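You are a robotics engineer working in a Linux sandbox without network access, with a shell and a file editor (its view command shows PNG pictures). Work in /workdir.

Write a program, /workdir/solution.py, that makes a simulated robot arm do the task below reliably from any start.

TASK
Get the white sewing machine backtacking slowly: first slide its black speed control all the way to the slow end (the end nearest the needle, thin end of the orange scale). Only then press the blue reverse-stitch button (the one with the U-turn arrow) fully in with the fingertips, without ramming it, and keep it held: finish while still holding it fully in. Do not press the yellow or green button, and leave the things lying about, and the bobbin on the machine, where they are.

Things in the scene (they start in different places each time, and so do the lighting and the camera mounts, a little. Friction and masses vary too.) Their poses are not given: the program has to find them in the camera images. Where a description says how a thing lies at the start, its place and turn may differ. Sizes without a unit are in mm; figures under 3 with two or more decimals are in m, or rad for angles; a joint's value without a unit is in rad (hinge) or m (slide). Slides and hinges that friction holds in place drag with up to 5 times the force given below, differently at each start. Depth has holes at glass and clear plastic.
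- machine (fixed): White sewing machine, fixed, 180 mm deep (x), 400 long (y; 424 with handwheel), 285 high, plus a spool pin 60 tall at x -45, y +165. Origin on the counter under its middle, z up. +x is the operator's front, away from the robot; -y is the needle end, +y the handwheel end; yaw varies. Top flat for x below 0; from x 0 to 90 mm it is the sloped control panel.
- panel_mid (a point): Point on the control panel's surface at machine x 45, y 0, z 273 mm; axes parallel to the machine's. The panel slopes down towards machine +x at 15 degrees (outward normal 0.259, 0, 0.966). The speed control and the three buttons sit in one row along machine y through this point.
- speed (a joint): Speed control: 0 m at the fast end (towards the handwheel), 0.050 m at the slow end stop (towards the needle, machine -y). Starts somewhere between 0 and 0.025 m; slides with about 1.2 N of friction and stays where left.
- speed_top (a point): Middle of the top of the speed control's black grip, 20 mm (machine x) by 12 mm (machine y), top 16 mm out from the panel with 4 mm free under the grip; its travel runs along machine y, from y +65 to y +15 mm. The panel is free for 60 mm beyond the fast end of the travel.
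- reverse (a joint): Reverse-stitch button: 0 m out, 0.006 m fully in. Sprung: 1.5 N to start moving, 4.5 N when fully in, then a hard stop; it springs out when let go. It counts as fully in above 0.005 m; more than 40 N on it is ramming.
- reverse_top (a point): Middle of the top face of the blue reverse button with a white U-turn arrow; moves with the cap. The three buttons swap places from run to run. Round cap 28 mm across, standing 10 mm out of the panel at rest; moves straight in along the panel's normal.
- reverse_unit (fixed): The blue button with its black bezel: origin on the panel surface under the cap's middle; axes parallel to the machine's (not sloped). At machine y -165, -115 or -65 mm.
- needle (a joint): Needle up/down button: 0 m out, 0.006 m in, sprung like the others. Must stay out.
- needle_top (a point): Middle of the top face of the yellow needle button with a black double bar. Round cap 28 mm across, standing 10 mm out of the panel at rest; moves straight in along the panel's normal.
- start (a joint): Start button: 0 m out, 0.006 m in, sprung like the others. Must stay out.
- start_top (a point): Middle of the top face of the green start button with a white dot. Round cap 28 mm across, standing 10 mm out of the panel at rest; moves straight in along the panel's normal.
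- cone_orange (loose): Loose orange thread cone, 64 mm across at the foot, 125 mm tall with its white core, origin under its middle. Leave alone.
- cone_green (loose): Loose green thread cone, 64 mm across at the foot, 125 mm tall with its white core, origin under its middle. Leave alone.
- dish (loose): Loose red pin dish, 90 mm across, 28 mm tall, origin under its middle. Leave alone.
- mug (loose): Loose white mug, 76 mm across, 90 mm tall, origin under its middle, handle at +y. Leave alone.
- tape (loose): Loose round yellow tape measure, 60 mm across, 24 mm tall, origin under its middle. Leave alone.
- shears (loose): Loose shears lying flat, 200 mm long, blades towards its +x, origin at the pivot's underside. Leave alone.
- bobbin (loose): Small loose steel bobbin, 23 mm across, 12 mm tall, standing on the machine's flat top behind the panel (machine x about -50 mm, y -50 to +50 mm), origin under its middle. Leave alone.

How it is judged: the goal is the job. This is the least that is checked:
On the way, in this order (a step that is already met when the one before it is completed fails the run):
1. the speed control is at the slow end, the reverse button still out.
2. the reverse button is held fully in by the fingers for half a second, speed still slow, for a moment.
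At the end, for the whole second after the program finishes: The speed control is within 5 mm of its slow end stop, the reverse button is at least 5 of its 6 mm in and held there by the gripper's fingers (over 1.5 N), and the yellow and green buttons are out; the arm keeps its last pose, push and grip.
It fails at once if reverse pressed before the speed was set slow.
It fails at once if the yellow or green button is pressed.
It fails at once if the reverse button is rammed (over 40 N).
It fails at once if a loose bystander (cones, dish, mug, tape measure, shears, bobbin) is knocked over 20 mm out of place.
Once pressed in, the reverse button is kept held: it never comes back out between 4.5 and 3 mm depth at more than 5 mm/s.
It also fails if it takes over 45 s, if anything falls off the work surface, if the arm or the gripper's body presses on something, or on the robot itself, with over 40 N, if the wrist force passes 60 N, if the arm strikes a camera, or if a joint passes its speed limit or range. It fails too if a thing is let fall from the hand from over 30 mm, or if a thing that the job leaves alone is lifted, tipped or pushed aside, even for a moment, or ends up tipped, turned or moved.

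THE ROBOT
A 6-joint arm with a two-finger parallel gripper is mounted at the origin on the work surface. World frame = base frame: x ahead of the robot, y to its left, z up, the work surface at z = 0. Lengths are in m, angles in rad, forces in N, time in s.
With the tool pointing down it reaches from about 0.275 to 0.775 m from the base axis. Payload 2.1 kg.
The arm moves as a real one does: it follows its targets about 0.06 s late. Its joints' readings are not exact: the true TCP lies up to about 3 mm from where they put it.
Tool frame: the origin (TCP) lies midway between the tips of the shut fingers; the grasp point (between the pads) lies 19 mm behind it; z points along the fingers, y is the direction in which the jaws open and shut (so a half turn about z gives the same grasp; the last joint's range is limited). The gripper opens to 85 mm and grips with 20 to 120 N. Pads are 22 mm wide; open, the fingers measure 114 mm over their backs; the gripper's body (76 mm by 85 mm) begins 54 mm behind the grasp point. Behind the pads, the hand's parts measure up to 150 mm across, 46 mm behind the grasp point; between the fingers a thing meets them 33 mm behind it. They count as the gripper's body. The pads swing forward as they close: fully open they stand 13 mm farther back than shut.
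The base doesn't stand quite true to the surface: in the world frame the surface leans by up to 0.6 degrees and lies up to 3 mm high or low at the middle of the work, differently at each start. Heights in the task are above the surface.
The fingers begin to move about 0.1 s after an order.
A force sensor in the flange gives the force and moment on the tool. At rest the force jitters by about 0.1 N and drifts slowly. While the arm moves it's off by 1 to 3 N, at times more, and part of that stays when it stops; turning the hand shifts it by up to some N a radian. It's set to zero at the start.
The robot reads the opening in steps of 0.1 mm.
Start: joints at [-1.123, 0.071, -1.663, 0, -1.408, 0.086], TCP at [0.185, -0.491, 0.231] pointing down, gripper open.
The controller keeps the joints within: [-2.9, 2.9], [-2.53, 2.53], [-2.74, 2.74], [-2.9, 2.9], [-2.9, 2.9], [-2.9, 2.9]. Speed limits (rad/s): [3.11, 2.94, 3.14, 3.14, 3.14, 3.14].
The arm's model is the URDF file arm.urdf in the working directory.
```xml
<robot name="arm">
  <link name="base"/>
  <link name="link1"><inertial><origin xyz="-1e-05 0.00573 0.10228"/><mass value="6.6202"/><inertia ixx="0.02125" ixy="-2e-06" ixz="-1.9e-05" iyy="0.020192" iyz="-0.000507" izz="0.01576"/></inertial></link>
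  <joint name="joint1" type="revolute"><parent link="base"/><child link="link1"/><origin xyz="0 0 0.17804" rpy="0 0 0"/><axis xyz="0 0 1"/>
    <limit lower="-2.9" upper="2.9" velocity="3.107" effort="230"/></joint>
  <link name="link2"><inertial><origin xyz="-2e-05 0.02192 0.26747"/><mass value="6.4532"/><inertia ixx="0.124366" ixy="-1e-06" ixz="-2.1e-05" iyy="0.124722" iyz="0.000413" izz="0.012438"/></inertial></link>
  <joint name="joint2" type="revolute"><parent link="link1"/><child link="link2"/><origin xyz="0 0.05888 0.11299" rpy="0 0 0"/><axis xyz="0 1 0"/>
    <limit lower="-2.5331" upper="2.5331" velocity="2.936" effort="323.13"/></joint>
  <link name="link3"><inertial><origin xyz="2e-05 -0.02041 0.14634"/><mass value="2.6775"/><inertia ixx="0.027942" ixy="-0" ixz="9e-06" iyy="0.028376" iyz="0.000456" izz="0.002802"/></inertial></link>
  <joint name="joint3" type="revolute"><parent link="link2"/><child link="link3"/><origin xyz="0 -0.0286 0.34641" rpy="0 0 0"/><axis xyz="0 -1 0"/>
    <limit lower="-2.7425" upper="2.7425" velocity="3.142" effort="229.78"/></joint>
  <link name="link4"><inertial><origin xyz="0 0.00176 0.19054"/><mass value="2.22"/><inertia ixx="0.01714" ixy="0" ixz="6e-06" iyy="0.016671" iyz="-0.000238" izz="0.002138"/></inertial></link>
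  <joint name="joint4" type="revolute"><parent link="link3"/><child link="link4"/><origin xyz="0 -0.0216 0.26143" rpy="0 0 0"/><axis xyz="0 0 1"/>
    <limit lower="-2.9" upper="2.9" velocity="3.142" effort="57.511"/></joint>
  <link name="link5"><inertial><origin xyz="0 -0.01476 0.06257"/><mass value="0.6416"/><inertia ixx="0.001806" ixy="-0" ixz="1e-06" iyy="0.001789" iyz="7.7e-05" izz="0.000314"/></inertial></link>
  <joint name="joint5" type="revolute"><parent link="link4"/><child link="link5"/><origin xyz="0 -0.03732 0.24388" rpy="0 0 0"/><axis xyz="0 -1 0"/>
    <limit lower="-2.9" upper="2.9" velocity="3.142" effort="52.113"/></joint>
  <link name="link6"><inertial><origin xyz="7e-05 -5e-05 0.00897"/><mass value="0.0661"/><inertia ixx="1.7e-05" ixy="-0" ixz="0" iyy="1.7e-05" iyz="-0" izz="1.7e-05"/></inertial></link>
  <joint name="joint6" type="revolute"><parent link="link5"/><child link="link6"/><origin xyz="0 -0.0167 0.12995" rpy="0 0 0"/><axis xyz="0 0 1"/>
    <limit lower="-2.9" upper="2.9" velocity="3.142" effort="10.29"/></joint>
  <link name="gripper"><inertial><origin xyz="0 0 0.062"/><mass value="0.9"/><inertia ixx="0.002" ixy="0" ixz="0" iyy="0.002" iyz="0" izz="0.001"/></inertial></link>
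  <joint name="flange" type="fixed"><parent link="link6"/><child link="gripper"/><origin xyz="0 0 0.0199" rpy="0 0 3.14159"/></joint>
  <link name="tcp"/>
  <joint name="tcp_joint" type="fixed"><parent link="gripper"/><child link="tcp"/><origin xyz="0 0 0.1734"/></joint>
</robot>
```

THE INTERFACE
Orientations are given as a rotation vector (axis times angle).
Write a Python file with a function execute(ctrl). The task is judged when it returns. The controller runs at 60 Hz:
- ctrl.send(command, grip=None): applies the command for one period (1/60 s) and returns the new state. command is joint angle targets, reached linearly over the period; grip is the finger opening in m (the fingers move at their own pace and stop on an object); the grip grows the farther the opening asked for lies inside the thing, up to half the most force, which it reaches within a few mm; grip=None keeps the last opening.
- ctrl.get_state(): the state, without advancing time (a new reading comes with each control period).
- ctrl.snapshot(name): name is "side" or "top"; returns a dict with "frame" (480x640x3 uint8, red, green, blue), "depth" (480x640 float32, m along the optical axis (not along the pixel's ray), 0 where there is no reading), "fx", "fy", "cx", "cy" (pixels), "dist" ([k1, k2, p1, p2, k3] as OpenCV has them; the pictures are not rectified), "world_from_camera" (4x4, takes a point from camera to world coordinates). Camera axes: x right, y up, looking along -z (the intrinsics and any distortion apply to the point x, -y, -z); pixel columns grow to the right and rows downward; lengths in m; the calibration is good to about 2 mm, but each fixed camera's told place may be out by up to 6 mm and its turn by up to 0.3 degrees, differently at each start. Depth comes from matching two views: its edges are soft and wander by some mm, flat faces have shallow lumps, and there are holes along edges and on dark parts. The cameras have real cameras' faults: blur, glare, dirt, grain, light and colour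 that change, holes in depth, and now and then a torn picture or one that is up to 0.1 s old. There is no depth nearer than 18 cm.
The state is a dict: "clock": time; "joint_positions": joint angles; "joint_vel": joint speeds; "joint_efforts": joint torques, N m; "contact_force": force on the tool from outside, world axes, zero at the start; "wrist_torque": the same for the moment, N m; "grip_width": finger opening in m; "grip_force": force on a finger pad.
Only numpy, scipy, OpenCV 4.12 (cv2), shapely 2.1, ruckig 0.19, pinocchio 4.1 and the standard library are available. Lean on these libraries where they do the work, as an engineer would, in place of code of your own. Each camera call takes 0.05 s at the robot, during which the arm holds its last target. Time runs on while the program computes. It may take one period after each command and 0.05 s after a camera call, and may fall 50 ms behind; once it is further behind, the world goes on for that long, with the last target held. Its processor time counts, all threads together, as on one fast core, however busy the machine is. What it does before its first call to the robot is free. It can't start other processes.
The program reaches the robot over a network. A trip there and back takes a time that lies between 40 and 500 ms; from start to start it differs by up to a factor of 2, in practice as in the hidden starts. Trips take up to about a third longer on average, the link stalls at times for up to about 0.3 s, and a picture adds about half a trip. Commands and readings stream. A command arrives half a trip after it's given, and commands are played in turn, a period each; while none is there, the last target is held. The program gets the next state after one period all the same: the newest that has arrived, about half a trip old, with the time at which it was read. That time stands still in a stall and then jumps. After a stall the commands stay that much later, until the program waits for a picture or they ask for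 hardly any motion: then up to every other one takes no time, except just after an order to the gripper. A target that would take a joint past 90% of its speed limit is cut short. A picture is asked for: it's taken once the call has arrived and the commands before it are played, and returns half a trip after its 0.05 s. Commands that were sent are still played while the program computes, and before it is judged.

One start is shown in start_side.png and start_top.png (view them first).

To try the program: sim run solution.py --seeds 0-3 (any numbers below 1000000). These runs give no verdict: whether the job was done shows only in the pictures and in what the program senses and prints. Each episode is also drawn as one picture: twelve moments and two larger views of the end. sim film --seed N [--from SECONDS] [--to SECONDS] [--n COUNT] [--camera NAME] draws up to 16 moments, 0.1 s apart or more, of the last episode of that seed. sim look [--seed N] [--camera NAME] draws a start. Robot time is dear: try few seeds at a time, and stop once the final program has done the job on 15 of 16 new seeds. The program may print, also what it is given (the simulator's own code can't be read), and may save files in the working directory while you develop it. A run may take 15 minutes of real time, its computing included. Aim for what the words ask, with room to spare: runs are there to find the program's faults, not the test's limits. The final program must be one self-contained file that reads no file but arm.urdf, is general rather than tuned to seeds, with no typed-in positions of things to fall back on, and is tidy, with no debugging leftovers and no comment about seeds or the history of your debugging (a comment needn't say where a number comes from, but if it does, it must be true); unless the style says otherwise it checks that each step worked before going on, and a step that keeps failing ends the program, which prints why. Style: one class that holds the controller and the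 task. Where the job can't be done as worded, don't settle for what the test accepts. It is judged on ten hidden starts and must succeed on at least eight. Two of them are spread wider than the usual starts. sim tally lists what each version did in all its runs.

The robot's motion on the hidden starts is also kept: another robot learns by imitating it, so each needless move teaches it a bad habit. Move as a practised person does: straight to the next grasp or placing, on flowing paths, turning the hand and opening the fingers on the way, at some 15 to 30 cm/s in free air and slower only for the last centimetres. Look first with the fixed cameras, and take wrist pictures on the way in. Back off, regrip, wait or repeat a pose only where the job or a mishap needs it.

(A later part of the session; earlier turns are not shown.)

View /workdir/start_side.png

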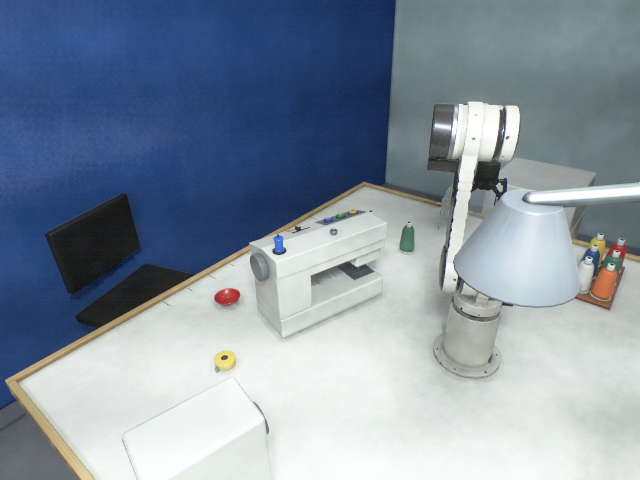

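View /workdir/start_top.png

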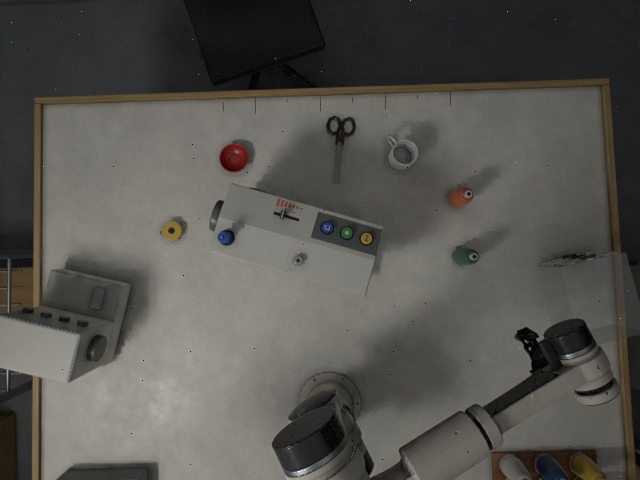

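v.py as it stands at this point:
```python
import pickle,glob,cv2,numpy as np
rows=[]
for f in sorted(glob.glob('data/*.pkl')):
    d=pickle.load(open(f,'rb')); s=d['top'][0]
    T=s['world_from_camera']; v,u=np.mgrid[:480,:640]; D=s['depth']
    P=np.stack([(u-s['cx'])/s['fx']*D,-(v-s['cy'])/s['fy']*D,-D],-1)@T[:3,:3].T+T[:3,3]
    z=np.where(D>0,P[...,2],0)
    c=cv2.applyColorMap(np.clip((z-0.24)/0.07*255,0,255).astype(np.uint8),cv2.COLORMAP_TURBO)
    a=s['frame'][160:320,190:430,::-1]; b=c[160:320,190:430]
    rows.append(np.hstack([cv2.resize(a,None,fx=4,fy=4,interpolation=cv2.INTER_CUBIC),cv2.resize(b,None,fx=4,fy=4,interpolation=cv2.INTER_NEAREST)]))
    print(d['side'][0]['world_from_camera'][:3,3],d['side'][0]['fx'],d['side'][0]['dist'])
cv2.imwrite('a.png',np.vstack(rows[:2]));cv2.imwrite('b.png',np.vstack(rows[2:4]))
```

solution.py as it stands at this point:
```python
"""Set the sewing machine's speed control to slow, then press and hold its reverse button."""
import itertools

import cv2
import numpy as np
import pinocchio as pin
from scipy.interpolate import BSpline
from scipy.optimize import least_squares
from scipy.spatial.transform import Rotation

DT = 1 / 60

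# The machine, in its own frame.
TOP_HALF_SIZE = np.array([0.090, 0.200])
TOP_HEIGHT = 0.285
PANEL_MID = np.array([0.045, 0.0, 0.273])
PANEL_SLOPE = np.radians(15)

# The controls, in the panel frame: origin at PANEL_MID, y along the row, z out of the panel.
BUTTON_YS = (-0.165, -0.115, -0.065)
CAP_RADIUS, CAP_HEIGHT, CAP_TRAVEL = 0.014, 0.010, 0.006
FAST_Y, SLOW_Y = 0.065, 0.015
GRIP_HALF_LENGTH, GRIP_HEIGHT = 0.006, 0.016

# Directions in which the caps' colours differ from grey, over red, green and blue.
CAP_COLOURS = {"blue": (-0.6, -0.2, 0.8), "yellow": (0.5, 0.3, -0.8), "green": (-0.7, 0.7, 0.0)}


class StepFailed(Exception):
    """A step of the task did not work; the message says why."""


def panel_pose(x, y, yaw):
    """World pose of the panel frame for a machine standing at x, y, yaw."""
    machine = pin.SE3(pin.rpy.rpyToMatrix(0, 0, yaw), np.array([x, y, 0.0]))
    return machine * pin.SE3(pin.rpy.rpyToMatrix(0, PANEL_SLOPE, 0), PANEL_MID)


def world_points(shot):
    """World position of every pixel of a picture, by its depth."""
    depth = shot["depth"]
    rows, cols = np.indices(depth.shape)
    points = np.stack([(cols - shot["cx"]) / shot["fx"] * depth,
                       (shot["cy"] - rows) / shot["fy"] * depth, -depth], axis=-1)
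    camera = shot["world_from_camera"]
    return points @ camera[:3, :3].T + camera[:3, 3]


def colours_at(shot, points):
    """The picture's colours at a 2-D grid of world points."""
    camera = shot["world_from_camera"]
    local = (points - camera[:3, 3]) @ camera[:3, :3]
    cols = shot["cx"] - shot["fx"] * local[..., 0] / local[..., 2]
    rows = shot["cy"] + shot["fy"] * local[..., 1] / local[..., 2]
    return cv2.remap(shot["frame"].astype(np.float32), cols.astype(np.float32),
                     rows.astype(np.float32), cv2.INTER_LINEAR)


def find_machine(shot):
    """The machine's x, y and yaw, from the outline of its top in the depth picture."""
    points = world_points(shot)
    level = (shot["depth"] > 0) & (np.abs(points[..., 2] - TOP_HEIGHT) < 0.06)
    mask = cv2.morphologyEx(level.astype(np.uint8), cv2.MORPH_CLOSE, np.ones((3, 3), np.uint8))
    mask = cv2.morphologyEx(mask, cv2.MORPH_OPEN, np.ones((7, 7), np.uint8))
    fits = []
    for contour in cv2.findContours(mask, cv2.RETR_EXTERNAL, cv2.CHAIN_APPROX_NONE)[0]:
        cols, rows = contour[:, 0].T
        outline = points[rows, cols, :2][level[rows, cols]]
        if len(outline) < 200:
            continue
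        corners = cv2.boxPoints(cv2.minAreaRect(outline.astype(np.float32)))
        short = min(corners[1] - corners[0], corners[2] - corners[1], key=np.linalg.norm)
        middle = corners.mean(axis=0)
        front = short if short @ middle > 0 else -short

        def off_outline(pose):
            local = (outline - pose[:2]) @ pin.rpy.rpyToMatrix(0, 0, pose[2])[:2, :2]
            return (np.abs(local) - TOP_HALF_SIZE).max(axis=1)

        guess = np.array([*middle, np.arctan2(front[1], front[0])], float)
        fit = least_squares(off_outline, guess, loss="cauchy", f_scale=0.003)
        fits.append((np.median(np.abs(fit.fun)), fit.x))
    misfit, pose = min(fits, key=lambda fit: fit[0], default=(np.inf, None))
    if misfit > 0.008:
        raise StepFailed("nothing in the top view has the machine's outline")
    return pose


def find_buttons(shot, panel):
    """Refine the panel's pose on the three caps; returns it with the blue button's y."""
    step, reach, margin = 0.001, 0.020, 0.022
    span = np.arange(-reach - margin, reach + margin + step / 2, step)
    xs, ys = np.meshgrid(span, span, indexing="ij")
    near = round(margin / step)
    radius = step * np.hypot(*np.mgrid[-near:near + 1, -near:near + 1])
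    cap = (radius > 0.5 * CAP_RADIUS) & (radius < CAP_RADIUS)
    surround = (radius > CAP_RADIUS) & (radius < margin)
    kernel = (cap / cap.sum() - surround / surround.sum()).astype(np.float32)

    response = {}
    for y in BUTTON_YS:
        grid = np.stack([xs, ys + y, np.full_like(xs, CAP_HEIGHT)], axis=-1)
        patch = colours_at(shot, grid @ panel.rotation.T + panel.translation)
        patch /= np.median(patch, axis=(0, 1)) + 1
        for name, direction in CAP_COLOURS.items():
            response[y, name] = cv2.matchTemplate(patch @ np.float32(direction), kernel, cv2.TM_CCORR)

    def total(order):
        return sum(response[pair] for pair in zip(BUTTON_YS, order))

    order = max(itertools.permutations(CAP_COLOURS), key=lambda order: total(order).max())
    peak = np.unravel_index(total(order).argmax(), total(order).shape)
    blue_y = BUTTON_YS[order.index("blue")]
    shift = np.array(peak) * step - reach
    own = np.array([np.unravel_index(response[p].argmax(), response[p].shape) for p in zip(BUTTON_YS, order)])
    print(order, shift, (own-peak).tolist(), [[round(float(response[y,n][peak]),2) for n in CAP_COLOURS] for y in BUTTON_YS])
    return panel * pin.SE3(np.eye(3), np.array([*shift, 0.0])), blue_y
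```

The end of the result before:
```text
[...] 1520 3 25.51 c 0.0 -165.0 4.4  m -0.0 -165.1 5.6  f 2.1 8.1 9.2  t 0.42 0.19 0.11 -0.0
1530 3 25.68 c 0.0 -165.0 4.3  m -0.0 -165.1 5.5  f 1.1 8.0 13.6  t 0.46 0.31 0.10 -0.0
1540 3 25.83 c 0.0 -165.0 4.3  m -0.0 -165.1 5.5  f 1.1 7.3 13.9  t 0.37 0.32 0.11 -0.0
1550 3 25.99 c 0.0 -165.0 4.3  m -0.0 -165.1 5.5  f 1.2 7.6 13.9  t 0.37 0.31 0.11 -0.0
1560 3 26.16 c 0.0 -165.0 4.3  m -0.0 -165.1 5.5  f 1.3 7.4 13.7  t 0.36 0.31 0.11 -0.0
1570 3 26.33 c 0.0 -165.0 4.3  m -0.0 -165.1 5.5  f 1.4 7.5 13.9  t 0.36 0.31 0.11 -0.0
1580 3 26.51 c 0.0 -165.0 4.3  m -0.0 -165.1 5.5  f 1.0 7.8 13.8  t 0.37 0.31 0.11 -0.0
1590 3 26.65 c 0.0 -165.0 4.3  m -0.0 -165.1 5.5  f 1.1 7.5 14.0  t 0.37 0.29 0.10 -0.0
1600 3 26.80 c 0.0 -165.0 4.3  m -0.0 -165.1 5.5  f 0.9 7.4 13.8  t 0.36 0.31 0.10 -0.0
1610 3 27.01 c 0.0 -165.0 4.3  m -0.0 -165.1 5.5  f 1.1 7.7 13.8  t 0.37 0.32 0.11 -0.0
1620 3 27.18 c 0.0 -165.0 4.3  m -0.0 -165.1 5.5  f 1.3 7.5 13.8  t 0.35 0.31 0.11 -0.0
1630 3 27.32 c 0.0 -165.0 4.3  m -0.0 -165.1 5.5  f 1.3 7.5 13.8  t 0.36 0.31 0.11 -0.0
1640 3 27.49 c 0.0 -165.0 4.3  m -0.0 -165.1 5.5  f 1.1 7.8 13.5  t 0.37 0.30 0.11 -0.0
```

```bash
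cd /workdir; cat > solution.py <<'E'
"""Slide the sewing machine's speed control to slow, then press and hold its reverse button.

The top camera finds the panel and the blue button. The shut fingers then push the speed control
until they feel its end stop, which also corrects the camera's error along the row of controls,
and press the button until they feel it bottom out.
"""
import itertools

import cv2
import numpy as np
import pinocchio as pin
from scipy.interpolate import BSpline
from scipy.optimize import least_squares

DT = 1 / 60
Y, Z = np.eye(3)[1:]

# The machine, in its own frame.
TOP_HALF_SIZE = np.array([0.090, 0.200])
TOP_HEIGHT = 0.285
PANEL_MID = np.array([0.045, 0.0, 0.273])
PANEL_SLOPE = np.radians(15)

# The controls, in the panel frame: origin at PANEL_MID, y along the row, z out of the panel.
BUTTON_YS = (-0.165, -0.115, -0.065)
CAP_RADIUS, CAP_HEIGHT, CAP_TRAVEL = 0.014, 0.010, 0.006
FAST_Y, SLOW_Y = 0.065, 0.015
GRIP_HALF_LENGTH = 0.006

# Directions in which the caps' colours differ from grey, over red, green and blue.
CAP_COLOURS = {"blue": (-0.6, -0.2, 0.8), "yellow": (0.5, 0.3, -0.8), "green": (-0.7, 0.7, 0.0)}

# Where the tips of the shut fingers go, in the panel frame.
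FINGER_THICKNESS = 0.007
ROW_ERROR = 0.012  # allowance for the camera's and the arm's error along the row
FIRST_TOUCH_Y = FAST_Y + GRIP_HALF_LENGTH + FINGER_THICKNESS
END_STOP_Y = SLOW_Y + GRIP_HALF_LENGTH + FINGER_THICKNESS
SLIDE_HEIGHT = 0.008
CLEAR_HEIGHT = 0.045

FREE_SPEED, SLIDE_SPEED, FEEL_SPEED, LEAST_SPEED = 0.28, 0.08, 0.010, 0.001
ACCELERATION = 0.6
LEAD = 0.002  # how far a feeling move may run ahead of the last reading; the arm gives about 8 N/mm

END_STOP_FORCE = 11.0  # the speed control drags with up to 6 N
PRESS_FORCE = 9.0  # the button's spring gives 4.5 N when fully in
HELD_FORCE = 6.5
RUB_FORCE = 5.0
COLLISION_FORCE = 35.0
HOLD_TIME = 0.8


class StepFailed(Exception):
    """A step of the task did not work; the message says why."""


def panel_pose(x, y, yaw):
    """World pose of the panel frame for a machine standing at x, y, yaw."""
    machine = pin.SE3(pin.rpy.rpyToMatrix(0, 0, yaw), np.array([x, y, 0.0]))
    return machine * pin.SE3(pin.rpy.rpyToMatrix(0, PANEL_SLOPE, 0), PANEL_MID)


def camera_model(shot):
    """A picture's camera matrix, and its camera's world pose with OpenCV's axes."""
    matrix = np.array([[shot["fx"], 0, shot["cx"]], [0, shot["fy"], shot["cy"]], [0, 0, 1]])
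    return matrix, pin.SE3(shot["world_from_camera"] @ np.diag([1.0, -1, -1, 1]))


def world_points(shot):
    """World position of every pixel of a picture, by its depth."""
    matrix, camera = camera_model(shot)
    depth = shot["depth"]
    pixels = np.dstack(np.indices(depth.shape, np.float32)[::-1]).reshape(-1, 1, 2)
    rays = cv2.undistortPoints(pixels, matrix, np.asarray(shot["dist"])).reshape(*depth.shape, 2)
    return np.dstack([rays * depth[..., None], depth]) @ camera.rotation.T + camera.translation


def colours_at(shot, frame, grid):
    """A picture's colours at a 2-D grid of points given in `frame`."""
    matrix, camera = camera_model(shot)
    view = camera.actInv(frame)
    pixels, _ = cv2.projectPoints(grid.reshape(-1, 3), pin.log3(view.rotation), view.translation,
                                  matrix, np.asarray(shot["dist"]))
    pixels = pixels.reshape(*grid.shape[:2], 2).astype(np.float32)
    return cv2.remap(shot["frame"].astype(np.float32), pixels, None, cv2.INTER_LINEAR)


def fit_outline(outline):
    """Fit the rectangle of the machine's top to points: the misfit and (x, y, yaw)."""
    corners = cv2.boxPoints(cv2.minAreaRect(outline.astype(np.float32)))
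    short_side = min(corners[1] - corners[0], corners[2] - corners[1], key=np.linalg.norm)
    middle = corners.mean(axis=0)
    front = short_side if short_side @ middle > 0 else -short_side

    def distances(pose):
        local = (outline - pose[:2]) @ pin.rpy.rpyToMatrix(0, 0, pose[2])[:2, :2]
        return (np.abs(local) - TOP_HALF_SIZE).max(axis=1)

    guess = np.array([*middle, np.arctan2(front[1], front[0])], float)
    fit = least_squares(distances, guess, loss="cauchy", f_scale=0.003)
    return np.median(np.abs(fit.fun)), fit.x


def find_machine(shot):
    """The machine's x, y and yaw, from the outline of its top in the depth picture."""
    points = world_points(shot)
    level = (shot["depth"] > 0) & (np.abs(points[..., 2] - TOP_HEIGHT) < 0.06)
    mask = cv2.morphologyEx(level.astype(np.uint8), cv2.MORPH_CLOSE, np.ones((3, 3), np.uint8))
    mask = cv2.morphologyEx(mask, cv2.MORPH_OPEN, np.ones((7, 7), np.uint8))
    fits = []
    for contour in cv2.findContours(mask, cv2.RETR_EXTERNAL, cv2.CHAIN_APPROX_NONE)[0]:
        cols, rows = contour[:, 0].T
        outline = points[rows, cols, :2][level[rows, cols]]
        if len(outline) > 200:
            fits.append(fit_outline(outline))
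    misfit, pose = min(fits, key=lambda fit: fit[0], default=(np.inf, None))
    if misfit > 0.008:
        raise StepFailed("nothing in the top view has the machine's outline")
    return pose


def find_buttons(shot, panel):
    """Refine the panel's pose on the three caps; returns it with the blue button's y."""
    step, search, surround_radius = 0.001, 20, 22  # search range and radius in steps
    radius = np.hypot(*np.indices((2 * surround_radius + 1,) * 2) - surround_radius)
    ring = (radius * step > CAP_RADIUS / 2) & (radius * step < CAP_RADIUS)  # without the symbol
    surround = (radius * step > CAP_RADIUS) & (radius < surround_radius)
    kernel = (ring / ring.sum() - surround / surround.sum()).astype(np.float32)
    half = search + surround_radius
    xs, ys = (np.indices((2 * half + 1,) * 2) - half) * step

    response = {}
    for y in BUTTON_YS:
        patch = colours_at(shot, panel, np.dstack([xs, ys + y, np.full_like(xs, CAP_HEIGHT)]))
        patch /= np.median(patch, axis=(0, 1)) + 1
        for name, direction in CAP_COLOURS.items():
            tint = patch @ np.float32(direction)
            response[y, name] = cv2.matchTemplate(tint, kernel, cv2.TM_CCORR)
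    scores = {order: sum(response[place] for place in zip(BUTTON_YS, order))
              for order in itertools.permutations(CAP_COLOURS)}
    order, score = max(scores.items(), key=lambda item: item[1].max())
    if score.max() < 0.1:
        raise StepFailed("the three buttons do not show on the panel")
    shift = (np.array(np.unravel_index(score.argmax(), score.shape)) - search) * step
    return panel * pin.SE3(np.eye(3), np.array([*shift, 0.0])), BUTTON_YS[order.index("blue")]


def timed_path(corners, speed, end_speed):
    """One point per period on a smooth curve from rest, shaped by `corners` as control points.

    The pace drops in bends, and to SLIDE_SPEED close above the controls.
    """
    degree = min(3, len(corners) - 1)
    knots = np.r_[[0] * degree, np.linspace(0, 1, len(corners) - degree + 1), [1] * degree]
    curve = BSpline(knots, np.array(corners), degree)
    u = np.linspace(0, 1, 1500)
    points, tangent = curve(u), curve(u, 1)
    bend = np.linalg.norm(np.cross(tangent, curve(u, 2)), axis=1)
    curvature = bend / np.linalg.norm(tangent, axis=1) ** 3
    length = np.r_[0, np.cumsum(np.linalg.norm(np.diff(points, axis=0), axis=1))]

    limit = np.minimum(speed ** 2, ACCELERATION / (curvature + 1e-6))  # on the speed squared
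    close = (np.abs(points[:, 0]) < CAP_RADIUS) & (points[:, 2] < CLEAR_HEIGHT / 2)
    limit[close] = np.minimum(limit[close], SLIDE_SPEED ** 2)
    limit[0], limit[-1] = 0, end_speed ** 2
    gain = 2 * ACCELERATION * length
    limit = np.minimum.accumulate(limit - gain) + gain
    limit = np.minimum.accumulate((limit + gain)[::-1])[::-1] - gain
    pace = np.sqrt(np.maximum(limit, 0))
    times = np.r_[0, np.cumsum(2 * np.diff(length) / (pace[1:] + pace[:-1]))]
    ticks = np.linspace(0, times[-1], int(times[-1] / DT) + 2)[1:]
    return curve(np.interp(ticks, times, u))


class Backtack:
    """The arm's controller and the task. Positions and forces are in the panel frame."""

    def __init__(self, ctrl):
        self.ctrl = ctrl
        self.model = pin.buildModelFromUrdf("arm.urdf")
        self.data = self.model.createData()
        self.tcp = self.model.getFrameId("tcp")
        self.joints = np.array(ctrl.get_state()["joint_positions"])
        self.panel = None
        self.blue_y = None
        self.target = None  # commanded place of the fingertips
        self.hand = None  # commanded rotation of the hand
        self.tips = []  # readings of the fingertips' place
        self.forces = []  # readings of the force sensor
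        self.force_zero = np.zeros(3)

    def run(self):
        self.look()
        end_stop_y = self.set_slow()
        self.press_reverse(self.blue_y + end_stop_y - END_STOP_Y)

    # The task

    def look(self):
        """Find the panel and the blue button, on two pictures that agree."""
        sightings, reason = [], "the pictures of the panel do not agree"
        for _ in range(8):
            shot = self.ctrl.snapshot("top")
            try:
                panel, blue_y = find_buttons(shot, panel_pose(*find_machine(shot)))
            except StepFailed as failure:
                reason = str(failure)
                continue
            for other, other_blue_y in sightings:
                apart = max(np.linalg.norm(panel.act(y * Y) - other.act(y * Y))
                            for y in (FAST_Y, blue_y))
                if other_blue_y == blue_y and apart < 0.004:
                    self.panel, self.blue_y = pin.SE3.Interpolate(panel, other, 0.5), blue_y
                    start = self.tool_pose(self.joints)
                    self.target, self.hand = start.translation, start.rotation
                    return
            sightings.append((panel, blue_y))
        raise StepFailed(reason)

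    def set_slow(self):
        """Push the speed control to its slow end stop; returns the fingertips' y there."""
        up = self.panel.rotation.T @ Z
        over_grip = FIRST_TOUCH_Y * Y + 1.6 * CLEAR_HEIGHT * Z
        way = over_grip - self.target
        rise = (way @ up) * up
        lead_in = [self.target + rise + share * (way - rise) for share in (0.05, 0.35, 0.8)]
        height = SLIDE_HEIGHT
        self.sweep(lead_in, height, self.square_hand())
        for _ in range(3):
            stopped = self.feel(-Y, END_STOP_Y - 1.5 * ROW_ERROR, END_STOP_FORCE)
            if self.force()[2] > RUB_FORCE:
                reason = "the fingers keep rubbing on the machine"
                height = self.tips[-1][2] + 0.005
                self.glide([[0, self.target[1], height]])
            elif stopped:
                return self.tips[-1][1]
            else:
                reason = "the fingers do not meet the speed control's end stop"
                height -= 0.005
                self.sweep([self.target + CLEAR_HEIGHT * Z], height)
        raise StepFailed(reason)

    def sweep(self, lead_in, height, hand=None):
        """Come down behind the speed control and carry it to just short of its end stop."""
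        clear_y = FIRST_TOUCH_Y + ROW_ERROR
        behind_y = clear_y + 0.012
        self.glide([*lead_in, [0, behind_y, 1.3 * CLEAR_HEIGHT], [0, behind_y, 0.5 * CLEAR_HEIGHT],
                    [0, behind_y, height], [0, clear_y, height], [0, FIRST_TOUCH_Y, height],
                    [0, END_STOP_Y + ROW_ERROR, height]], FEEL_SPEED, hand)
        self.zero_force()

    def press_reverse(self, button_y):
        """Hop from the speed control to the blue button, press it home and hold it."""
        released = self.target + 0.006 * Y
        self.glide([released, [0, released[1], 0.6 * CLEAR_HEIGHT], [0, released[1], CLEAR_HEIGHT],
                    [0, button_y, CLEAR_HEIGHT], [0, button_y, 0.6 * CLEAR_HEIGHT],
                    [0, button_y, CAP_HEIGHT + 0.005]], FEEL_SPEED)
        self.zero_force()
        lowest = CAP_HEIGHT - CAP_TRAVEL - 0.014
        for _ in range(3):
            if not self.feel(-Z, lowest, PRESS_FORCE):
                raise StepFailed("the fingers do not meet the reverse button's stop")
            if self.hold() > HELD_FORCE:
                break
        else:
            raise StepFailed("the push on the reverse button keeps fading")
        if not self.felt_spring():
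            raise StepFailed("what the fingers press on did not give way like a button")

    def felt_spring(self):
        """Whether the button's spring pushed back over the last millimetres before the stop."""
        above_stop = np.array(self.tips)[:, 2] - self.tips[-1][2]
        on_spring = (above_stop > 0.2 * CAP_TRAVEL) & (above_stop < 0.7 * CAP_TRAVEL)
        on_spring[:np.flatnonzero(above_stop > CLEAR_HEIGHT / 2)[-1]] = False
        pushes = np.array(self.forces)[on_spring, 2] - self.force_zero[2]
        return pushes.size > 0 and np.median(pushes) > 1.5

    # Motion

    def glide(self, corners, end_speed=0.0, hand=None):
        """Follow a smooth path to the last corner, turning to the rotation `hand` on the way."""
        path = timed_path([self.target, *corners], FREE_SPEED, end_speed)
        start = self.hand
        turn = np.zeros(3) if hand is None else pin.log3(start.T @ hand)
        progress = np.minimum(np.linspace(0, 1.6, len(path)), 1)
        shares = progress ** 2 * (3 - 2 * progress)
        for point, share in zip(path, shares):
            self.command(point, start @ pin.exp3(turn * share))
            if np.linalg.norm(self.force()) > COLLISION_FORCE and share > 0.5:
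                raise StepFailed("the hand ran into something")

    def feel(self, direction, last, force):
        """Advance along an axis until `force` resists, or up to the coordinate `last`.

        The target slows to a crawl LEAD ahead of the latest reading, so a slow or stalled link
        hardly raises the force at a hard stop. Returns whether the force was met.
        """
        start = self.target @ direction
        while -self.force() @ direction < force:
            if self.target @ direction > last * direction.sum():
                return False
            room = max(self.tips[-1] @ direction, start) + LEAD - self.target @ direction
            speed = np.clip(room / (3 * DT), LEAST_SPEED, FEEL_SPEED)
            self.command(self.target + direction * speed * DT, self.hand)
        return True

    def hold(self):
        """Keep the target for HOLD_TIME; returns the least push into the panel meanwhile."""
        pushes = []
        for _ in range(round(HOLD_TIME / DT)):
            self.command(self.target, self.hand)
            pushes.append(self.force()[2])
        return min(pushes)

    def command(self, point, hand):
        """Send one period's target, with the fingers shut, and record the readings."""
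        self.joints = self.solve(pin.SE3(hand, point), self.joints)
        self.target, self.hand = point, hand
        state = self.ctrl.send(self.joints, grip=0.0)
        self.tips.append(self.tool_pose(np.array(state["joint_positions"])).translation)
        self.forces.append(self.panel.rotation.T @ state["contact_force"])

    # Sensing and kinematics

    def force(self):
        """The force on the fingers, steadied over the last readings."""
        return np.median(self.forces[-3:], axis=0) - self.force_zero

    def zero_force(self):
        """Zero the force sensor on its last readings clear above the controls."""
        in_air = np.array(self.tips)[:, 2] > CLEAR_HEIGHT / 2
        self.force_zero = np.median(np.array(self.forces)[in_air][-20:], axis=0)

    def square_hand(self):
        """The nearer of the two rotations square to the panel, with the jaws along the row."""
        rotations = np.diag([1.0, -1, -1]), np.diag([-1.0, 1, -1])
        return max(rotations, key=lambda rotation: np.trace(rotation.T @ self.hand))

    def tool_pose(self, joints):
        pin.framesForwardKinematics(self.model, self.data, joints)
        return self.panel.actInv(self.data.oMf[self.tcp])

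    def solve(self, pose, joints):
        """Joint angles for a tool pose, starting from nearby ones."""
        for _ in range(10):
            error = pin.log6(self.tool_pose(joints).actInv(pose)).vector
            if np.abs(error).max() < 1e-6 and np.all(np.abs(joints) < self.model.upperPositionLimit):
                return joints
            jacobian = pin.computeFrameJacobian(self.model, self.data, joints, self.tcp)
            joints = joints + np.linalg.solve(jacobian, error)
        raise StepFailed("the panel is out of the arm's reach")


def execute(ctrl):
    try:
        Backtack(ctrl).run()
    except StepFailed as failure:
        print(f"Stopped: {failure}.")
    else:
        print("Speed set to slow; reverse button held fully in.")
E
cat > mkdev.sh <<'E'
cp solution.py dev.py; cat >> dev.py <<'F'

def execute(ctrl):
    import pickle,time
    b=Backtack(ctrl); cmds=[]; marks=[]; shots=[]
    oc=b.command
    def c(p,h): oc(p,h); cmds.append([ctrl.get_state()['clock'],*p])
    b.command=c
    of=b.feel
    def f(*a):
        i=len(cmds); r=of(*a); marks.append((i,len(cmds)))
        print('feel',r,'t %.1f-%.1f'%(cmds[i-1][0],cmds[-1][0]),'tip',(b.tips[-1]*1e3).round(1),'zero',b.force_zero.round(1),'F',b.force().round(1),'drag',(np.median(b.forces[i:],axis=0)-b.force_zero).round(1)); return r
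    b.feel=f
    ol=b.look
    def l():
        ol()
        import os
        if os.path.exists('bias.txt'): b.panel=b.panel*pin.SE3(np.eye(3),np.loadtxt('bias.txt')); s=b.tool_pose(b.joints); b.target,b.hand=s.translation,s.rotation
    b.look=l
    try: b.run(); print('OK')
    except StepFailed as e: print('STOPPED',e)
    print('panel',b.panel.translation.round(3),'yaw %.2f'%np.arctan2(-b.panel.rotation[0,1],b.panel.rotation[1,1]),'blue',b.blue_y,'t0 %.2f'%cmds[0][0],'endF',b.force().round(1),'q',b.joints.round(2))
    pickle.dump(dict(cmds=cmds,tips=b.tips,forces=b.forces,marks=marks,panel=b.panel.homogeneous,blue=b.blue_y,top=ctrl.snapshot('top'),side=ctrl.snapshot('side')),open('logs/r_%.3f_%.3f.pkl'%tuple(b.panel.translation[:2]),'wb'))
F
E
cat > off.py <<'E'
import pickle,glob,time
from solution import *
import solution
# kinematic dry run over a grid of machine poses
class C:
    def __init__(s): s.q=np.array([-1.123,0.071,-1.663,0,-1.408,0.086]); s.Q=[]
    def get_state(s): return dict(joint_positions=s.q,contact_force=np.zeros(3))
    def send(s,q,grip=None): s.q=q; s.Q.append(q); return s.get_state()
def dry(x,y,yaw,by,show=False):
    c=C(); b=Backtack(c); b.panel=panel_pose(x,y,yaw); b.blue_y=by; s=b.tool_pose(b.joints); b.target,b.hand=s.translation,s.rotation
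    b.feel=lambda d,l,f:(b.command(b.target+d*.001,b.hand),True)[1]; b.hold=lambda:10; b.felt_spring=lambda:True
    try: b.set_slow(); b.target=b.target-.012*Y; n=len(c.Q); b.press_reverse(by)
    except StepFailed as e: return str(e)
    T=np.array(b.tips); W=T@b.panel.rotation.T+b.panel.translation
    M=(W-[x,y,0])@pin.rpy.rpyToMatrix(0,0,yaw)
    if show:
        for i in range(0,len(T),6): print(i,(T[i]*1e3).round(),W[i].round(3),round(np.linalg.norm(T[min(i+1,len(T)-1)]-T[i])*60,3))
    over=(abs(M[:n,0])<.13)&(M[:n,1]>-.24)&(M[:n,1]<.05); over[n-60:]=0
    return 'qd %.2f minz %.3f q3 %.2f'%(np.abs(np.diff(c.Q[:n],axis=0)).max()*60,M[:n][over,2].min() if over.any() else 9,np.array(c.Q)[:,2].max())
if __name__=='__main__':
  for f in sorted(glob.glob('data/*.pkl')):
    s=pickle.load(open(f,'rb'))['top'][0]; t=time.time(); P,b=find_buttons(s,panel_pose(*find_machine(s))); print(P.translation,b,time.time()-t)
  print(dry(.46,0,0,-.115,True))
  for x in (.35,.45,.55,.62):
    for y in (-.2,0,.3):
        print(x,y,[dry(x,y,w,-.165) for w in (-.5,0,.5)])
E
python off.py
```

```text
[ 0.5016017  -0.02686142  0.27351764] -0.065 0.10390877723693848
[0.51200554 0.06197058 0.27325882] -0.115 0.07626748085021973
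[0.43791717 0.22984011 0.273     ] -0.165 0.06972551345825195
[ 0.58740447 -0.01265667  0.27377646] -0.115 0.06216239929199219
0 [-298. -491. -123.] [ 0.186 -0.491  0.232] 0.022
6 [-298. -490. -119.] [ 0.186 -0.49   0.235] 0.074
12 [-299. -487. -110.] [ 0.188 -0.487  0.245] 0.135
18 [-300. -482.  -95.] [ 0.191 -0.482  0.259] 0.194
24 [-299. -472.  -75.] [ 0.197 -0.472  0.278] 0.254
30 [-296. -457.  -53.] [ 0.206 -0.457  0.298] 0.272
36 [-289. -439.  -34.] [ 0.217 -0.439  0.315] 0.279
42 [-280. -417.  -19.] [ 0.23  -0.417  0.327] 0.279
48 [-269. -394.   -8.] [ 0.243 -0.394  0.335] 0.279
54 [-256. -370.   -0.] [ 0.257 -0.37   0.339] 0.279
60 [-243. -346.    6.] [ 0.272 -0.346  0.341] 0.279
66 [-230. -322.   10.] [ 0.286 -0.322  0.342] 0.279
72 [-216. -298.   14.] [ 0.3   -0.298  0.343] 0.279
78 [-202. -274.   18.] [ 0.314 -0.274  0.343] 0.279
84 [-188. -250.   22.] [ 0.329 -0.25   0.343] 0.279
90 [-175. -226.   25.] [ 0.343 -0.226  0.343] 0.279
96 [-161. -202.   29.] [ 0.357 -0.202  0.342] 0.279
102 [-147. -178.   32.] [ 0.371 -0.178  0.342] 0.279
108 [-134. -154.   36.] [ 0.385 -0.154  0.342] 0.279
114 [-120. -130.   39.] [ 0.399 -0.13   0.342] 0.279
120 [-106. -106.   43.] [ 0.413 -0.106  0.342] 0.279
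126 [-93. -81.  46.] [ 0.427 -0.081  0.341] 0.279
132 [-80. -57.  48.] [ 0.441 -0.057  0.34 ] 0.279
138 [-67. -32.  51.] [ 0.454 -0.032  0.339] 0.279
144 [-54.  -8.  53.] [ 0.467 -0.008  0.338] 0.279
150 [-41.  17.  55.] [0.479 0.017 0.336] 0.279
156 [-29.  42.  55.] [0.492 0.042 0.334] 0.279
162 [-17.  66.  54.] [0.502 0.066 0.33 ] 0.229
168 [-9. 84. 50.] [0.51  0.084 0.324] 0.17
174 [-3. 96. 44.] [0.514 0.096 0.317] 0.113
180 [ -0. 101.  36.] [0.514 0.101 0.308] 0.107
186 [ -0. 102.  25.] [0.511 0.102 0.297] 0.091
192 [ -0. 102.  17.] [0.509 0.102 0.289] 0.08
198 [ -0. 100.  10.] [0.508 0.1   0.283] 0.055
204 [-0. 93.  8.] [0.507 0.093 0.281] 0.08
210 [-0. 85.  8.] [0.507 0.085 0.281] 0.08
216 [-0. 77.  8.] [0.507 0.077 0.281] 0.08
222 [ 0. 69.  8.] [0.507 0.069 0.281] 0.08
228 [ 0. 61.  8.] [0.507 0.061 0.281] 0.08
234 [ 0. 53.  8.] [0.507 0.053 0.281] 0.08
240 [ 0. 45.  8.] [0.507 0.045 0.281] 0.074
246 [-0. 40.  8.] [0.507 0.04  0.281] 0.019
252 [-0. 28.  8.] [0.507 0.028 0.281] 0.044
258 [-0. 32. 12.] [0.508 0.032 0.285] 0.079
264 [-0. 33. 20.] [0.51  0.033 0.293] 0.079
270 [-0. 33. 29.] [0.513 0.033 0.301] 0.086
276 [-0. 29. 36.] [0.514 0.029 0.308] 0.088
282 [-0. 19. 40.] [0.515 0.019 0.312] 0.147
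288 [-0.  2. 43.] [0.516 0.002 0.314] 0.207
294 [ -0. -21.  44.] [ 0.516 -0.021  0.315] 0.266
300 [ -0. -49.  44.] [ 0.516 -0.049  0.315] 0.278
306 [ -0. -75.  43.] [ 0.516 -0.075  0.314] 0.226
312 [ -0. -94.  40.] [ 0.515 -0.094  0.311] 0.166
318 [  -0. -108.   35.] [ 0.514 -0.108  0.306] 0.107
324 [  -0. -114.   27.] [ 0.512 -0.114  0.299] 0.098
330 [  -0. -115.   19.] [ 0.51  -0.115  0.291] 0.064
336 [  -0. -115.   15.] [ 0.509 -0.115  0.287] 0.06
qd 0.68 minz 0.333 q3 -1.27
0.35 -0.2 ['qd 0.59 minz 0.335 q3 -1.44', 'qd 0.68 minz 0.333 q3 -1.31', 'qd 1.79 minz 0.338 q3 -1.30']
0.35 0 ['qd 0.65 minz 0.333 q3 -1.53', 'qd 0.74 minz 0.333 q3 -1.60', "the panel is out of the arm's reach"]
0.35 0.3 ['qd 0.74 minz 0.330 q3 -1.24', 'qd 0.83 minz 0.330 q3 -1.17', "the panel is out of the arm's reach"]
0.45 -0.2 ['qd 0.57 minz 0.334 q3 -1.11', 'qd 0.63 minz 0.335 q3 -0.97', 'qd 1.71 minz 0.339 q3 -0.90']
0.45 0 ['qd 0.60 minz 0.332 q3 -1.21', 'qd 0.68 minz 0.333 q3 -1.29', "the panel is out of the arm's reach"]
0.45 0.3 ['qd 0.78 minz 0.329 q3 -0.87', 'qd 0.85 minz 0.330 q3 -0.81', "the panel is out of the arm's reach"]
0.55 -0.2 ['qd 0.79 minz 0.333 q3 -0.61', 'qd 0.60 minz 0.336 q3 -0.36', "the panel is out of the arm's reach"]
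0.55 0 ['qd 0.72 minz 0.331 q3 -0.75', 'qd 0.64 minz 0.333 q3 -0.87', "the panel is out of the arm's reach"]
0.55 0.3 ["the panel is out of the arm's reach", "the panel is out of the arm's reach", "the panel is out of the arm's reach"]
0.62 -0.2 ["the panel is out of the arm's reach", "the panel is out of the arm's reach", "the panel is out of the arm's reach"]
0.62 0 ["the panel is out of the arm's reach", 'qd 1.10 minz 0.333 q3 -0.36', "the panel is out of the arm's reach"]
0.62 0.3 ["the panel is out of the arm's reach", "the panel is out of the arm's reach", "the panel is out of the arm's reach"]
```

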